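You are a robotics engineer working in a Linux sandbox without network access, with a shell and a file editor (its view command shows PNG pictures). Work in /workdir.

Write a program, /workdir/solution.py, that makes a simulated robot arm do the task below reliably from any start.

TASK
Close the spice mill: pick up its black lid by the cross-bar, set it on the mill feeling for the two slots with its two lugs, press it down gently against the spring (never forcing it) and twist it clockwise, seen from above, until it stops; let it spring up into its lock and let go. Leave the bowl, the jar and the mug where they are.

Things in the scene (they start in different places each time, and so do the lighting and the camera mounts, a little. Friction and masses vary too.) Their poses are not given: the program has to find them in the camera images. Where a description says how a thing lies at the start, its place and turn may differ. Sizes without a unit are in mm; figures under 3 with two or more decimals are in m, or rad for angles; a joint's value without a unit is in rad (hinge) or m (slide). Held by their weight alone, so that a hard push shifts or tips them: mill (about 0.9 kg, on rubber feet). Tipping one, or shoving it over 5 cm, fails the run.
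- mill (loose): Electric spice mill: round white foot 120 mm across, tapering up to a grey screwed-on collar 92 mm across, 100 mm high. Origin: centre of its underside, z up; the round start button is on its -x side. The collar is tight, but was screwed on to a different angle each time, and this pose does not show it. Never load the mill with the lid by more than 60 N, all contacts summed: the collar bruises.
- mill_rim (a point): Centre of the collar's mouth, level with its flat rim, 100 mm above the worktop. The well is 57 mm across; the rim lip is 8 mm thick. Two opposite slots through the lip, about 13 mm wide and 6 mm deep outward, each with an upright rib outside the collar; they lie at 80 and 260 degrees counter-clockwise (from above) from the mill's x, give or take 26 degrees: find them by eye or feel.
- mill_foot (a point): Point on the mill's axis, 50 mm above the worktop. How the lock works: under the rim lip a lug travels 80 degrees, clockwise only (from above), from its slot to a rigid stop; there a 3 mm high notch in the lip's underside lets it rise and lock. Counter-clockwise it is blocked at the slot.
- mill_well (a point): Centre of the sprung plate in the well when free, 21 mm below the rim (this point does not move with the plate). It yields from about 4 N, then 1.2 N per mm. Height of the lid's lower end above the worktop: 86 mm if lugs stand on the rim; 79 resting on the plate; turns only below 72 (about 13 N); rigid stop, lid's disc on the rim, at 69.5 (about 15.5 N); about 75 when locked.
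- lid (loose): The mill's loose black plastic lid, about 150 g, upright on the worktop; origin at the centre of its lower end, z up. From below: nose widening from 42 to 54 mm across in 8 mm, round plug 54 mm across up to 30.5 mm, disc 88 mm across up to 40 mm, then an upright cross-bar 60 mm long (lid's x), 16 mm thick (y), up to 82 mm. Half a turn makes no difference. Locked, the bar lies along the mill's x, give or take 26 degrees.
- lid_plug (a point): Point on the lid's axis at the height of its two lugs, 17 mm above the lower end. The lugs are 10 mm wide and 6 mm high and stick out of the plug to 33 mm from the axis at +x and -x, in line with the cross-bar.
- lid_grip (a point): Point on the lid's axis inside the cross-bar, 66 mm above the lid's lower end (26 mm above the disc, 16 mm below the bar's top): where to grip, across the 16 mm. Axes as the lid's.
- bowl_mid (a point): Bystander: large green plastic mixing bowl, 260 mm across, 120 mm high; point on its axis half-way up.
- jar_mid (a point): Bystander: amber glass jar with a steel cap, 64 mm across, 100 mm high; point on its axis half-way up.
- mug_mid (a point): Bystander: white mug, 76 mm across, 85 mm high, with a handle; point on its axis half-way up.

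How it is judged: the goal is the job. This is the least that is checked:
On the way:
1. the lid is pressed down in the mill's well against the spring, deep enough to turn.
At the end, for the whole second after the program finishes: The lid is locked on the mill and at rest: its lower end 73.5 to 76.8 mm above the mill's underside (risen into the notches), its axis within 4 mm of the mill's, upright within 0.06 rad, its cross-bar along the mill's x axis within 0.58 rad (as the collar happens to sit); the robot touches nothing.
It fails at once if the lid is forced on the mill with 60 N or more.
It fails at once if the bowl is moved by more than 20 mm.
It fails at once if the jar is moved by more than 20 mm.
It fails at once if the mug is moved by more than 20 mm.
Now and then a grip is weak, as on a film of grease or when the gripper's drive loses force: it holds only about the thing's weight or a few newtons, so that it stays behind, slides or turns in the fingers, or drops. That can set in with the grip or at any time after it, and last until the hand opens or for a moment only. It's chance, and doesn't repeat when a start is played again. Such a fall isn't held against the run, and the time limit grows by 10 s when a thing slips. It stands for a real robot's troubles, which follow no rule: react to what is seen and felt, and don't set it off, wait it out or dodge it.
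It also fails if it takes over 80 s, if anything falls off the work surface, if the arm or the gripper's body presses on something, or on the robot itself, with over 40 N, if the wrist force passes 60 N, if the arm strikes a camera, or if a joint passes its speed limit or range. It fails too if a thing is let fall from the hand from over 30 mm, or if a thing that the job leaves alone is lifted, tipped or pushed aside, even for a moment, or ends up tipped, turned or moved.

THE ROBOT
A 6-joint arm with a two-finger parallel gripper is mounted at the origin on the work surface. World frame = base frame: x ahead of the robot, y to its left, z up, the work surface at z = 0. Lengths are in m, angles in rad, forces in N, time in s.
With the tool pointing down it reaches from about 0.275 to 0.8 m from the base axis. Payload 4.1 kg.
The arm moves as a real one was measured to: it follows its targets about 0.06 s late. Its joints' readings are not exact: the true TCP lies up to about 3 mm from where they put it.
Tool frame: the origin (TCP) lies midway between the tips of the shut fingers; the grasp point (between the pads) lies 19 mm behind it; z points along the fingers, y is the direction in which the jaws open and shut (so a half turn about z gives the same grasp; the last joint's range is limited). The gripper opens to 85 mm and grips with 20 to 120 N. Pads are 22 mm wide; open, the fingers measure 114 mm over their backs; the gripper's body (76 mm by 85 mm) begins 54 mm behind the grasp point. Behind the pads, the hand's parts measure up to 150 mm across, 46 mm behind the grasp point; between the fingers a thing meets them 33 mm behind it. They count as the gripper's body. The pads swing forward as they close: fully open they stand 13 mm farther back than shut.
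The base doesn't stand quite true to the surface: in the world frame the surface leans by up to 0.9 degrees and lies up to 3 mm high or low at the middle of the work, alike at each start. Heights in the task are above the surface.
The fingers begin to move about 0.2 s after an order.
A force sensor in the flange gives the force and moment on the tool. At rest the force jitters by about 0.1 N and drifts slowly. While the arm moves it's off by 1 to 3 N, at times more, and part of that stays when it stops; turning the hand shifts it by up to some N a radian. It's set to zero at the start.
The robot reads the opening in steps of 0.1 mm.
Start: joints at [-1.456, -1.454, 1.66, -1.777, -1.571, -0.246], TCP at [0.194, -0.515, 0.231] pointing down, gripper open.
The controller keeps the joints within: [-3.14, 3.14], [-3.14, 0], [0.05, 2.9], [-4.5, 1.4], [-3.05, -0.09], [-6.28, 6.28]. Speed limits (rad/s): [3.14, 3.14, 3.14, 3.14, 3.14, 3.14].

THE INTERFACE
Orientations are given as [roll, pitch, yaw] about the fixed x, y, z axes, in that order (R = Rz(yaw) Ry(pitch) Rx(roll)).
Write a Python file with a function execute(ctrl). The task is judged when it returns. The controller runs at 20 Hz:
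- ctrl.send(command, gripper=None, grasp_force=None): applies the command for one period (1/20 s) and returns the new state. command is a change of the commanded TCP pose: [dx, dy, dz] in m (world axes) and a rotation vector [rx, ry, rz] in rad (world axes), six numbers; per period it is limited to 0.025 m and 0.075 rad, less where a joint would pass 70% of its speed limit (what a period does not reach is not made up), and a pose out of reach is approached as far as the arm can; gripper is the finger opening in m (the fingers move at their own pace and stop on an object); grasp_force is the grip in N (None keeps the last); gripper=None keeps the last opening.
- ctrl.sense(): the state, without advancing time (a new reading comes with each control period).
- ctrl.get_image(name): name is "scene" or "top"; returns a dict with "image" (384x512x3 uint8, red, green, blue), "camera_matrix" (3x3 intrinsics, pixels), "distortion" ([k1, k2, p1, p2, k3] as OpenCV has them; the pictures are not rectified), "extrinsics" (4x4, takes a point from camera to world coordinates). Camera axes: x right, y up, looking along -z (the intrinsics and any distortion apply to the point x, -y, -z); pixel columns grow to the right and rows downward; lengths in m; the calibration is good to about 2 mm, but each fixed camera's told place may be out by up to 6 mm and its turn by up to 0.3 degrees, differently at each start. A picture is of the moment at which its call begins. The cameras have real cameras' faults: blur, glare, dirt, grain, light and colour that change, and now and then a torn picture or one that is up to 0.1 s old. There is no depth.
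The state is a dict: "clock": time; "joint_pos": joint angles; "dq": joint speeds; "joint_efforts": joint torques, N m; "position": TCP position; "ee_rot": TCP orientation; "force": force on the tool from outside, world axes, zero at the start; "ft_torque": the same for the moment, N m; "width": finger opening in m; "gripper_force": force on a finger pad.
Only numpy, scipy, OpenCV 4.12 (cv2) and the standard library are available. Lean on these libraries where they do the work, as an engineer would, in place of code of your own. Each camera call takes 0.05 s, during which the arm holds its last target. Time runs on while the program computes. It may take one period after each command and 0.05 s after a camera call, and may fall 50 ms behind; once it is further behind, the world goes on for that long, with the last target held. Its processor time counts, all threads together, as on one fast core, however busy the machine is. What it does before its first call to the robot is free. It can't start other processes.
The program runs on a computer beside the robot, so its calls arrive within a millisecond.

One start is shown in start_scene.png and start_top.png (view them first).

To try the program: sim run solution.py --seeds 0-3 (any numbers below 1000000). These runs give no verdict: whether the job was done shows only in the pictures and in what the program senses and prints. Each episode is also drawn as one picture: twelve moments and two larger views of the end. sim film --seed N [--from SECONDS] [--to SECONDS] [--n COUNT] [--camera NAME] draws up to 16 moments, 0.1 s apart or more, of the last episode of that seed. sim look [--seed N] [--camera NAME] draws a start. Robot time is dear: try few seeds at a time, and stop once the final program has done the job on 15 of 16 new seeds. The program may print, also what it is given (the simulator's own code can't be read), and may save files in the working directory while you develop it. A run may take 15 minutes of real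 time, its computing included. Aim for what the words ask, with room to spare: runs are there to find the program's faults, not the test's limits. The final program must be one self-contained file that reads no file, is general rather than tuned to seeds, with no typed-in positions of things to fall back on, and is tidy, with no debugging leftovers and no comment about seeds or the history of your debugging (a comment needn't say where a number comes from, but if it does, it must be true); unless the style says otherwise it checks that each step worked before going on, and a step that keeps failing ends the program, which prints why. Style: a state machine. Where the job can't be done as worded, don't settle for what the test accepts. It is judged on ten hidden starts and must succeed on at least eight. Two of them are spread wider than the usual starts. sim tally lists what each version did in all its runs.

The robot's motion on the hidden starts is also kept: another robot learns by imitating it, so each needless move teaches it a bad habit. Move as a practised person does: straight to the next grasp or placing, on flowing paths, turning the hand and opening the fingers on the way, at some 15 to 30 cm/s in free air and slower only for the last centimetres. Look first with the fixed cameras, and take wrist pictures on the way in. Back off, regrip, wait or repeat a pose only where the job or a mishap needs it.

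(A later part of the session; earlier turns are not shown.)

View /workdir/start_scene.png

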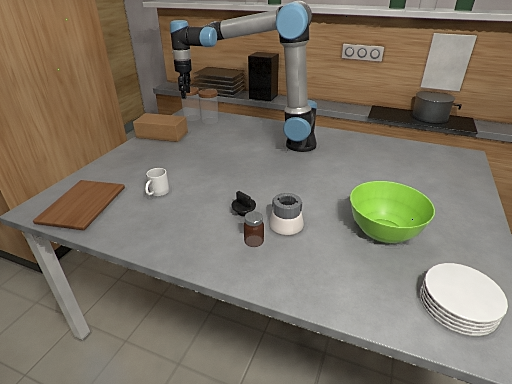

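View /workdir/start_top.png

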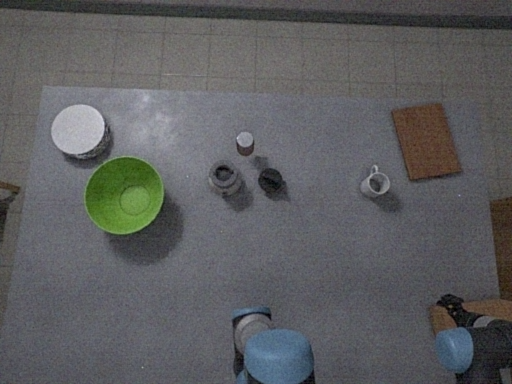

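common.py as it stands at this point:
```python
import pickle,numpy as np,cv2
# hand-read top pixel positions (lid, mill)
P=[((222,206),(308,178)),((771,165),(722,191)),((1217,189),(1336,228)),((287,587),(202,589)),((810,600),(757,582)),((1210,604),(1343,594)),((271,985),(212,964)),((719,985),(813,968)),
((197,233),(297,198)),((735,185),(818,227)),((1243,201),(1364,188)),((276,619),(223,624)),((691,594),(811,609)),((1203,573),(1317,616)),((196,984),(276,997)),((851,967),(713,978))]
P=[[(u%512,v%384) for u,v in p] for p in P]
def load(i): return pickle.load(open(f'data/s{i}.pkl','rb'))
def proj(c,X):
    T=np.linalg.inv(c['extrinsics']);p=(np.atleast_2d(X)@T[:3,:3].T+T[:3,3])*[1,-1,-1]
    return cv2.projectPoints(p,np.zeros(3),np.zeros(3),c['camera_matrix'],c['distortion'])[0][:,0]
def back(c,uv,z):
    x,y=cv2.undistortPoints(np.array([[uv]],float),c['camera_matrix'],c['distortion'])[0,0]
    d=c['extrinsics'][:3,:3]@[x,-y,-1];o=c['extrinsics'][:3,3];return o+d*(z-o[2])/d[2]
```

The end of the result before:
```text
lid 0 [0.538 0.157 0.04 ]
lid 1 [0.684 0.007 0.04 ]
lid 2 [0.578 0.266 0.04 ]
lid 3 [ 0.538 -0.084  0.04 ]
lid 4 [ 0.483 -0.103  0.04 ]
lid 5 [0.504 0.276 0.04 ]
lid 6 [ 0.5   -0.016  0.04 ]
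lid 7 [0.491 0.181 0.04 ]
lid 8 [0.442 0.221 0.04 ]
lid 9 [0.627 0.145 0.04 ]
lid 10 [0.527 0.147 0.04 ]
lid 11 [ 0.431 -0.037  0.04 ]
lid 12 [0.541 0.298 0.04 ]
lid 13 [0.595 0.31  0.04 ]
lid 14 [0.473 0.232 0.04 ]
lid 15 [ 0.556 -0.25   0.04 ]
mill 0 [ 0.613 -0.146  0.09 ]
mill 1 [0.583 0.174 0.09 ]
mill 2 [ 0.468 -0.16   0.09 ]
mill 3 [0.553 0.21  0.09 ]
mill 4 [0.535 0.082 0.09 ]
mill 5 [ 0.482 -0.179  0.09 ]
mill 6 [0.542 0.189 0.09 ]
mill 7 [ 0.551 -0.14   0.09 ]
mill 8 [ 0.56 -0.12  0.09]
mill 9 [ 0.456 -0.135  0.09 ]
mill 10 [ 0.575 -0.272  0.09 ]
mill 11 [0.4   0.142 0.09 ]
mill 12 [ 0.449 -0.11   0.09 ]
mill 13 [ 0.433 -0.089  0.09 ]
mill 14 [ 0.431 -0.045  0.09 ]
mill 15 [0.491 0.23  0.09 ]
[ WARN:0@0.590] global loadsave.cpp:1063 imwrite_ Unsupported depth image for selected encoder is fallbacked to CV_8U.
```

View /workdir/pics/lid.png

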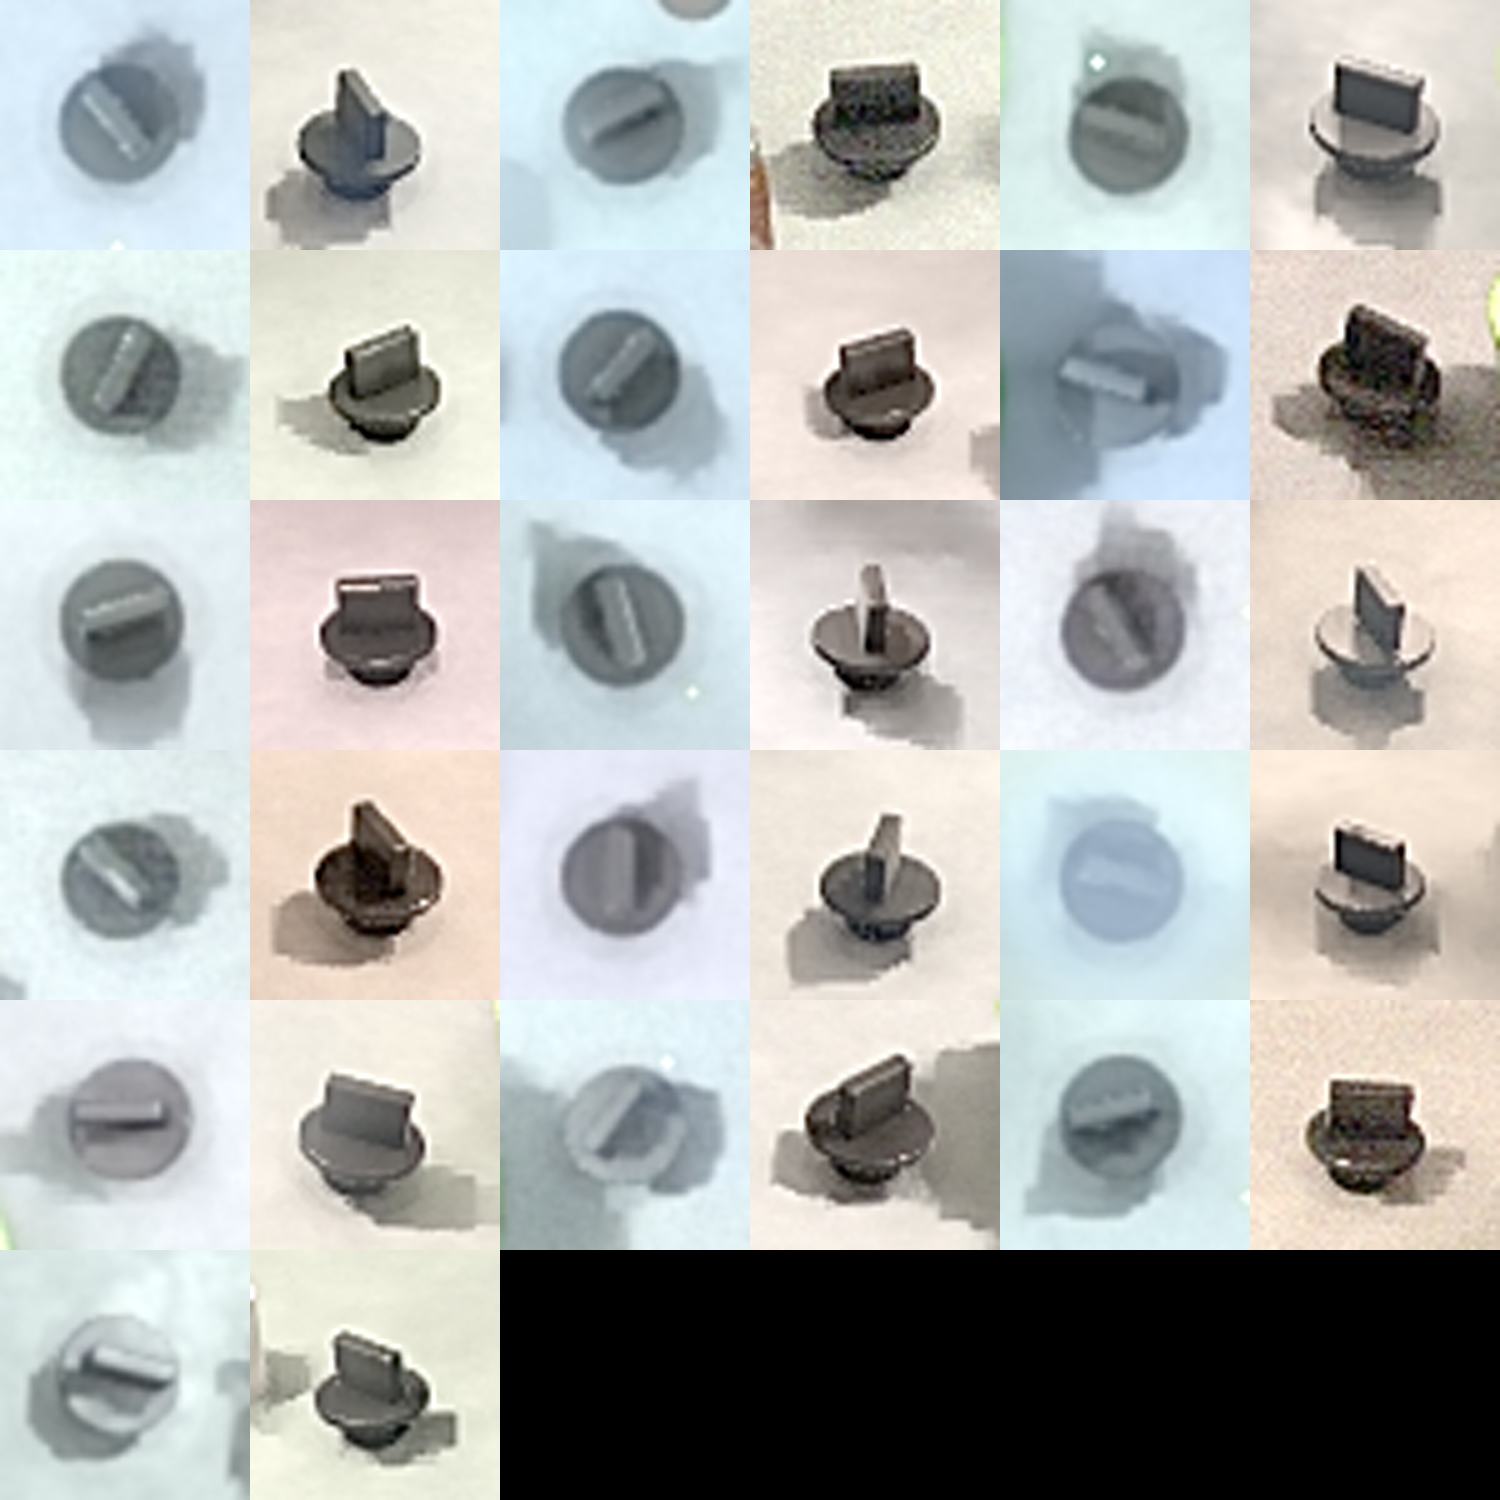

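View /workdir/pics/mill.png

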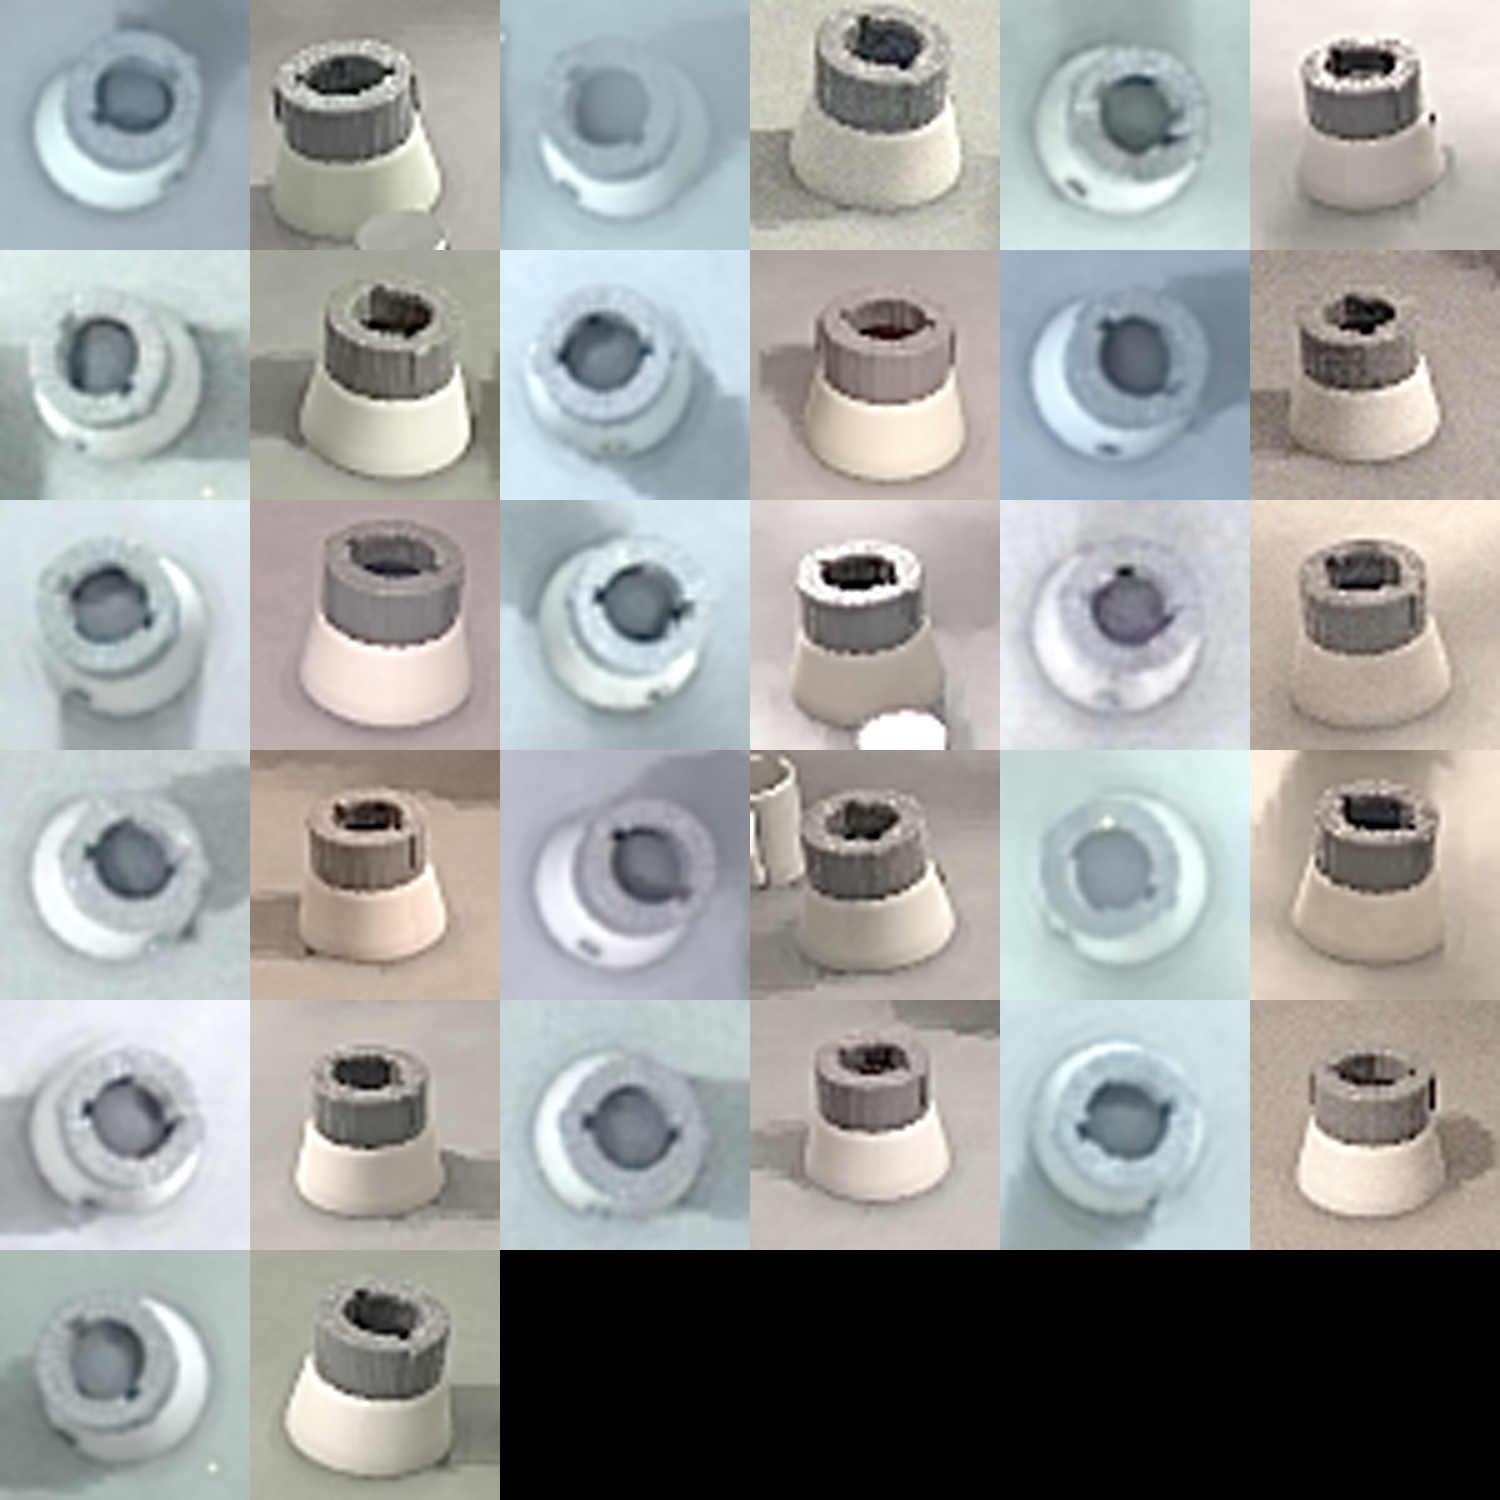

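```bash
cd /workdir; cat > vis.py <<'E'
import cv2
import numpy as np
from scipy.spatial.transform import Rotation

UP = np.array([0.0, 0.0, 1.0])

# Round parts as (lower z, lower radius, upper z, upper radius), from below.
LID_PARTS = [(0.0, 0.021, 0.008, 0.027), (0.008, 0.027, 0.0305, 0.027), (0.0305, 0.044, 0.040, 0.044)]
BAR = (0.030, 0.008, 0.040, 0.082)      # half length, half thickness, lower z, upper z
MILL_PARTS = [(0.004, 0.060, 0.064, 0.048), (0.064, 0.046, 0.100, 0.046)]
RIM_Z, WELL_R = 0.100, 0.0285


def yaw_matrix(yaw):
    return Rotation.from_rotvec(yaw * UP).as_matrix()


def ring(radius, z, n=32):
    a = np.linspace(0, 2 * np.pi, n, endpoint=False)
    return np.c_[radius * np.cos(a), radius * np.sin(a), np.full(n, z)]


class View:
    """A camera's rectified picture: log brightness, its gradient and the projection."""

    def __init__(self, frames):
        shot = frames[0]
        K = shot["camera_matrix"]
        stack = [cv2.cvtColor(f["image"].astype(np.float32), cv2.COLOR_RGB2GRAY) for f in frames]
        grey = stack[0] if len(stack) < 3 else (sum(stack) - np.max(stack, 0) - np.min(stack, 0)) / (len(stack) - 2)
        maps = cv2.initUndistortRectifyMap(K, shot["distortion"], None, K, grey.shape[::-1], cv2.CV_32FC1)
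        self.grey = cv2.remap(grey, *maps, cv2.INTER_CUBIC, borderMode=cv2.BORDER_REPLICATE).clip(0)
        self.eye = shot["extrinsics"][:3, 3]
        self.P = K @ np.diag([1.0, -1.0, -1.0]) @ np.linalg.inv(shot["extrinsics"])[:3]
        self.coarse = self._edges(1.1, 0.03, 1.0)
        self.fine = self._edges(0.6, 0.03, 0.5)

    def _edges(self, blur, floor, power):
        smooth = np.log(cv2.GaussianBlur(self.grey, (0, 0), blur) + 25)
        gx, gy = cv2.Scharr(smooth, -1, 1, 0) / 32, cv2.Scharr(smooth, -1, 0, 1) / 32
        scale = (gx * gx + gy * gy + floor ** 2) ** (-power / 2)
        return cv2.merge([gx * scale, gy * scale])

    def project(self, points):
        h = points @ self.P[:, :3].T + self.P[:, 3]
        return h[..., :2] / h[..., 2:]

    def ray(self, pixel):
        d = np.linalg.solve(self.P[:, :3], np.r_[pixel, 1.0])
        return d / np.linalg.norm(d)

    def on_level(self, pixel, z):
        d = self.ray(pixel)
        return self.eye + d * (z - self.eye[2]) / d[2]


def sample(image, pixels, mode=cv2.INTER_LINEAR):
    return cv2.remap(image, pixels.astype(np.float32), None, mode)


def hull(pixels):
    return cv2.convexHull(pixels.astype(np.float32))[:, 0].astype(float)


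def depth_inside(polygon, pixels):
    """How far pixels lie inside a convex polygon (negative outside)."""
    side = np.roll(polygon, -1, 0) - polygon
    inward = np.c_[-side[:, 1], side[:, 0]] / (np.hypot(*side.T)[:, None] + 1e-9)
    return (pixels @ inward.T - (polygon * inward).sum(1)).min(1)


def outline(polygon, spacing=1.0):
    """Evenly spaced points on a convex polygon, and its outward normals there."""
    closed = np.vstack([polygon, polygon[:1]])
    side = np.diff(closed, axis=0)
    length = np.hypot(*side.T) + 1e-9
    run = np.r_[0, np.cumsum(length)]
    s = np.arange(spacing / 2, run[-1], spacing)
    i = np.searchsorted(run, s) - 1
    along = side[i] / length[i, None]
    return closed[i] + along * (s - run[i])[:, None], np.c_[along[:, 1], -along[:, 0]]


class Template:
    """A model's visible edges in one picture; sign says if the outside is brighter (0: either)."""

    def __init__(self, anchor, points, normals, signs):
        self.anchor, self.points, self.normals, self.signs = anchor, points, normals, signs

    def score(self, field, anchors, mode=cv2.INTER_LINEAR):
        g = sample(field, anchors[:, None] + (self.points - self.anchor), mode)
        nx, ny = self.normals.T.astype(np.float32)
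        across = g[..., 0] * nx + g[..., 1] * ny
        along = np.abs(g[..., 0] * ny - g[..., 1] * nx)
        return (np.where(self.signs == 0, np.abs(across), np.maximum(across * self.signs, -0.3*across*self.signs)) - 0.5 * along).mean(1)


def visible_edges(solids):
    """Edges of convex solids, given far to near as (silhouette, [faces]) in pixels."""
    points, normals, owner, outer = [], [], [], []
    for k, (silhouette, faces) in enumerate(solids):
        for j, polygon in enumerate([silhouette] + faces):
            p, n = outline(polygon)
            keep = np.ones(len(p), bool) if j == 0 else depth_inside(silhouette, p) > 0.7
            for earlier in faces[:max(j - 1, 0)]:
                keep &= depth_inside(earlier, p) < -0.1
            free = np.full(len(p), j == 0)
            for m, (other, _) in enumerate(solids):
                if m != k:
                    depth = depth_inside(other, p)
                    keep &= (depth < -0.3) | (m < k)
                    free &= depth < 0.3
            points.append(p[keep]); normals.append(n[keep]); outer.append(free[keep])
            owner.append(np.full(keep.sum(), k))
    return np.vstack(points), np.vstack(normals), np.concatenate(owner), np.concatenate(outer)


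def round_solid(to_pixels, eye, part):
    z0, r0, z1, r1 = part
    low, high = to_pixels(ring(r0, z0)), to_pixels(ring(r1, z1))
    return hull(np.vstack([low, high])), [hull(high)] if eye[2] > z1 else [hull(low)] if eye[2] < z0 else []


def lid_template(view, centre, R, bar=True):
    """The lid's edges; centre is the middle of its disc's top."""
    origin = centre - R[:, 2] * BAR[2]
    eye = (view.eye - origin) @ R

    def to_pixels(p):
        return view.project(p @ R.T + origin)

    solids = [round_solid(to_pixels, eye, part) for part in LID_PARTS]
    if bar:
        corners = np.array([[x, y, z] for x in (-BAR[0], BAR[0]) for y in (-BAR[1], BAR[1]) for z in BAR[2:]])
        pixels = to_pixels(corners)
        faces = []
        for axis in range(3):
            for level, way in ((corners[:, axis].min(), -1), (corners[:, axis].max(), 1)):
                if (eye[axis] - level) * way > 0:
                    faces.append(hull(pixels[corners[:, axis] == level]))
        solids.append((hull(pixels), faces))
    if eye[2] < BAR[2]:
        solids.reverse()
    points, normals, _, outer = visible_edges(solids)
    return Template(view.project(centre), points, normals, outer.astype(np.float32))


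def mill_template(view, rim):
    origin = rim - RIM_Z * UP

    def to_pixels(p):
        return view.project(p + origin)

    foot, collar = (round_solid(to_pixels, view.eye - origin, part) for part in MILL_PARTS)
    points, normals, owner, outer = visible_edges([(foot[0], []), collar, (hull(to_pixels(ring(WELL_R, RIM_Z))), [])])
    on_foot = (owner == 1) & (depth_inside(collar[0], points) < 0.1) & (depth_inside(foot[0], points) > 1.5)
    signs = np.select([owner == 2, on_foot], [1, 1], 0)
    return Template(view.project(rim), points, normals, signs.astype(np.float32))


def grid(half, step):
    a = np.arange(-half, half + step / 2, step)
    return np.stack(np.meshgrid(a, a), -1).reshape(-1, 2)


def scan(views, template_at, z):
    """Score a model at every place in reach; returns the places and their scores, best first."""
    tile, step = 0.15, 0.006
    offsets = np.pad(grid(tile / 2 - step / 2, step), ((0, 0), (0, 1)))
    places, scores = [], []
    for x in np.arange(0.25, 0.86, tile):
        for y in np.arange(-0.525, 0.53, tile):
            middle = np.array([x, y, z])
            if np.hypot(x, y) > 0.92:
                continue
            total = 0
            for view in views:
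                t = template_at(view, middle)
                t = Template(t.anchor, t.points[::3], t.normals[::3], t.signs[::3])
                total = total + t.score(view.coarse, view.project(middle + offsets))
            places.append(middle + offsets); scores.append(total / len(views))
    places, scores = np.vstack(places), np.concatenate(scores)
    out = []
    for _ in range(4):
        i = scores.argmax()
        out.append((places[i], scores[i]))
        scores = np.where(np.linalg.norm(places - places[i], axis=1) < 0.04, -1, scores)
    return out
E
cat > t1.py <<'E'
from common import *
from vis import *
import time
cv2.setNumThreads(1)
for i in range(16):
    d=load(i);t0=time.process_time()
    V=[View(d[n][:4]) for n in('top','scene')];t1=time.process_time()
    L=scan(V,lambda v,c:lid_template(v,c,np.eye(3),False),.04);M=scan(V,mill_template,.1)
    print(i,round(t1-t0,3),round(time.process_time()-t1,3),end=' ')
    for k,(C,z) in enumerate(((L,.04),(M,.1))):
        X=back(d['top'][0],P[i][k],z)
        print([(int(np.linalg.norm(p-X)*1e3),round(float(s),2)) for p,s in C],end=' ')
    print()
E
OPENBLAS_NUM_THREADS=1 python3 t1.py
```

```text
0 0.067 1.12 [(7, 0.72), (337, 0.48), (306, 0.43), (47, 0.32)] [(13, 0.56), (300, 0.34), (368, 0.31), (265, 0.27)] 
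1 0.064 0.817 [(4, 0.75), (134, 0.44), (374, 0.38), (35, 0.37)] [(19, 0.51), (204, 0.41), (208, 0.32), (265, 0.3)] 
2 0.052 0.761 [(3, 0.71), (358, 0.45), (40, 0.42), (469, 0.41)] [(6, 0.62), (426, 0.4), (320, 0.38), (75, 0.35)] 
3 0.059 1.258 [(3, 0.79), (270, 0.45), (37, 0.4), (554, 0.38)] [(11, 0.62), (308, 0.4), (271, 0.28), (138, 0.28)] 
4 0.056 1.235 [(4, 0.8), (47, 0.49), (335, 0.43), (541, 0.38)] [(15, 0.62), (202, 0.4), (144, 0.26), (78, 0.26)] 
5 0.058 1.224 [(8, 0.47), (339, 0.39), (932, 0.37), (474, 0.35)] [(6, 0.59), (444, 0.33), (340, 0.28), (315, 0.28)] 
6 0.045 1.114 [(2, 0.79), (40, 0.57), (201, 0.48), (284, 0.43)] [(7, 0.61), (212, 0.41), (217, 0.33), (85, 0.32)] 
7 0.055 1.24 [(2, 0.76), (829, 0.44), (583, 0.43), (338, 0.39)] [(7, 0.59), (325, 0.35), (90, 0.32), (251, 0.31)] 
8 0.055 1.258 [(7, 0.71), (413, 0.46), (375, 0.39), (35, 0.38)] [(10, 0.64), (357, 0.38), (280, 0.32), (295, 0.3)] 
9 0.052 1.229 [(5, 0.79), (185, 0.44), (860, 0.37), (491, 0.34)] [(5, 0.66), (316, 0.4), (263, 0.3), (327, 0.29)] 
10 0.052 1.243 [(6, 0.79), (292, 0.46), (434, 0.45), (348, 0.33)] [(3, 0.63), (407, 0.39), (400, 0.34), (83, 0.28)] 
11 0.054 1.176 [(7, 0.7), (184, 0.38), (296, 0.38), (55, 0.38)] [(1, 0.6), (170, 0.42), (171, 0.34), (213, 0.31)] 
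12 0.051 1.046 [(3, 0.74), (412, 0.42), (437, 0.41), (703, 0.4)] [(2, 0.62), (415, 0.38), (84, 0.32), (332, 0.28)] 
13 0.047 1.039 [(7, 0.52), (370, 0.41), (179, 0.34), (423, 0.32)] [(9, 0.71), (401, 0.33), (571, 0.29), (413, 0.26)] 
14 0.046 0.915 [(4, 0.77), (382, 0.39), (35, 0.37), (40, 0.34)] [(7, 0.54), (283, 0.44), (405, 0.28), (75, 0.26)] 
15 0.037 0.709 [(6, 0.6), (323, 0.36), (47, 0.36), (128, 0.34)] [(3, 0.62), (468, 0.35), (622, 0.31), (443, 0.23)]
```

```bash
cd /workdir; cat >> vis.py <<'E'


def align(view, template, reach, start=None):
    """Slide a template over the picture; returns the best pixel of its anchor and its score there."""
    anchor = template.anchor if start is None else start
    for half, step, mode in ((reach, 1.0, cv2.INTER_LINEAR), (0.75, 0.25, cv2.INTER_CUBIC)):
        anchors = anchor + grid(half, step)
        scores = template.score(view.fine, anchors, mode)
        anchor = anchors[scores.argmax()]
    return anchor, scores.max()


def triangulate(views, pixels, z):
    """The point at height z that is closest to the rays through the pixels."""
    A = [(np.eye(3) - np.outer(d, d)) for d in (v.ray(p) for v, p in zip(views, pixels))]
    b = [a @ (v.eye - z * UP) for a, v in zip(A, views)]
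    return np.r_[np.linalg.lstsq(np.vstack(A)[:, :2], np.concatenate(b), rcond=None)[0], z]


def fit_lid(views, centre):
    pixels = [align(v, lid_template(v, centre, np.eye(3), False), 4)[0] for v in views]
    def fits(yaw):
        return [align(v, lid_template(v, centre, yaw_matrix(yaw)), 1, p) for v, p in zip(views, pixels)]
    yaws = np.radians(np.arange(0, 180, 10.))
    S=np.array([[s for _, s in fits(y)] for y in yaws])
    yaw = yaws[S.sum(1).argmax()]
    yaws2 = yaw + np.radians(np.arange(-8, 9, 2.))
    S2=np.array([[s for _, s in fits(y)] for y in yaws2])
    yaw = yaws2[S2.sum(1).argmax()]
    return yaw, [p for p, _ in fits(yaw)], np.degrees(yaws[S.argmax(0)]), np.degrees(yaws2[S2.argmax(0)])


def slot_profile(view, rim):
    a = np.radians(np.arange(0, 360, 2.))
    def circle(radii):
        p = np.array([ring(r, 0, 180) for r in radii]) + rim
        return sample(view.grey, view.project(p), cv2.INTER_CUBIC).mean(0)
    edge = circle((0.031, 0.0325, 0.034))
    contrast = np.median(circle((0.038, 0.040))) - np.median(circle((0.020, 0.024)))
    dark = (np.median(edge) - edge) / max(contrast, 5)
    from scipy.ndimage import gaussian_filter1d as gf
    return gf(dark, 2.5, mode='wrap') - gf(dark, 10, mode='wrap')
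E
cat > t2.py <<'E'
from common import *
from vis import *
import time
np.set_printoptions(precision=1,suppress=True,linewidth=200)
cv2.setNumThreads(1)
def draw(v,t,a):
    u=np.round(a);c=cv2.getRectSubPix(v.grey,(49,49),tuple(u+[0,5]));c=((c/np.percentile(c,99.5)).clip(0,1)**.7*255).astype('u1')
    c=cv2.cvtColor(cv2.resize(c,None,fx=5,fy=5,interpolation=cv2.INTER_CUBIC),cv2.COLOR_GRAY2BGR)
    for p,s in zip(t.points-t.anchor+a,t.signs):
        q=((p-u-[0,5]+24)*5+2).round().astype(int);cv2.circle(c,tuple(map(int,q)),1,(0,0,255) if s else (0,255,0),-1)
    return c
A=[];B=[]
for i in range(16):
    d=load(i)
    V=[View(d[n][:4]) for n in('top','scene')]
    L=scan(V,lambda v,c:lid_template(v,c,np.eye(3),False),.04)[0][0];M=scan(V,mill_template,.1)[0][0]
    t0=time.process_time()
    yaw,px,y1,y2=fit_lid(V,L);t1=time.process_time()
    A+=[draw(v,lid_template(v,L,yaw_matrix(yaw)),p) for v,p in zip(V,px)]
    dl=(V[0].on_level(px[0],.04)-V[1].on_level(px[1],.04))[:2]*1e3
    T=[mill_template(v,M) for v in V];pm=[align(v,t,4)[0] for v,t in zip(V,T)]
    R=[v.on_level(p,.1) for v,p in zip(V,pm)]
    pr=[slot_profile(v,r) for v,r in zip(V,R)];pr=[p[:90]+p[90:] for p in pr]
    a=(pr[0]+pr[1]).argmax()*2
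    for v,t,p,r in zip(V,T,pm,R):
        e=np.array([np.cos(np.radians(a)),np.sin(np.radians(a)),0])
        q=v.project(r+np.outer([-.04,-.043,.04,.043],e))
        B.append(draw(v,Template(t.anchor,np.vstack([t.points[::2],q-p+t.anchor]),None,np.r_[t.signs[::2],1,1,1,1]),p))
    print(i,round(t1-t0,2),'yaw',round(np.degrees(yaw)),y1,y2,'dl',dl,'dm',(R[0]-R[1])[:2]*1e3,'slot',a,[(int(p.argmax()*2),round(float(p.max()),2)) for p in pr])
for t,nm in((A,'lid'),(B,'mill')):
  t+= [t[0]*0]*4
  cv2.imwrite(f'pics/{nm}.png',np.vstack([np.hstack(t[6*r:6*r+6]) for r in range(6)]))
E
OPENBLAS_NUM_THREADS=1 python3 t2.py
```

View /workdir/pics/lid.png

View /workdir/pics/mill.png

```text
0 0.67 yaw 34 [40. 30.] [36. 32.] dl [-7.7 10.6] dm [-14.    3.2] slot 118 [(118, 0.6), (118, 0.86)]
1 0.74 yaw 116 [120. 120.] [116. 124.] dl [19.6  1.6] dm [-0.2  3. ] slot 42 [(42, 1.19), (42, 0.94)]
2 0.59 yaw 82 [80. 80.] [82. 82.] dl [13.7  2.8] dm [1.9 4.7] slot 64 [(64, 0.55), (66, 0.56)]
3 0.4 yaw 148 [140. 150.] [146. 152.] dl [ 1.7 -8. ] dm [ 7.  -2.4] slot 34 [(36, 0.91), (30, 0.66)]
4 0.45 yaw 142 [140. 140.] [138. 144.] dl [-0.1 -4.3] dm [ 0.1 -3.4] slot 98 [(96, 0.76), (98, 0.84)]
5 0.41 yaw 66 [70. 60.] [66. 66.] dl [10.9  4.4] dm [-3.5  5.1] slot 40 [(38, 0.7), (42, 0.65)]
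6 0.38 yaw 112 [110. 110.] [112. 110.] dl [ 9.6 -1.5] dm [ 8.3 -3.8] slot 72 [(72, 0.87), (72, 0.81)]
7 0.39 yaw 18 [30. 20.] [28. 18.] dl [-1.  -3.8] dm [-7.6 -4.8] slot 82 [(84, 0.8), (80, 0.77)]
8 0.39 yaw 34 [40. 30.] [36. 30.] dl [2.4 3.1] dm [-3.9  0. ] slot 78 [(82, 0.31), (76, 0.92)]
9 0.45 yaw 42 [40. 40.] [42. 40.] dl [9.2 0.4] dm [ 2.1 -3.4] slot 76 [(78, 0.51), (76, 0.7)]
10 0.48 yaw 4 [0. 0.] [4. 4.] dl [ 2.3 -6.3] dm [-9.7 -9. ] slot 48 [(48, 0.73), (48, 0.67)]
11 0.56 yaw 76 [80. 70.] [80. 76.] dl [0.1 6.4] dm [7.3 7.3] slot 64 [(62, 0.59), (66, 1.19)]
12 0.43 yaw 86 [90. 90.] [86. 84.] dl [-2.2  4.1] dm [-12.1  -2.2] slot 78 [(78, 0.76), (76, 0.54)]
13 0.4 yaw 150 [150. 150.] [148. 150.] dl [  2.3 -26.6] dm [ 2.3 -1.1] slot 82 [(82, 0.79), (80, 0.59)]
14 0.45 yaw 108 [110. 110.] [106. 108.] dl [-0.2  4.6] dm [-9.3 -0.7] slot 104 [(108, 0.68), (100, 0.51)]
15 0.48 yaw 72 [80. 70.] [78. 70.] dl [-8.5 -6.1] dm [-1.   0.4] slot 42 [(42, 1.1), (42, 0.76)]
```

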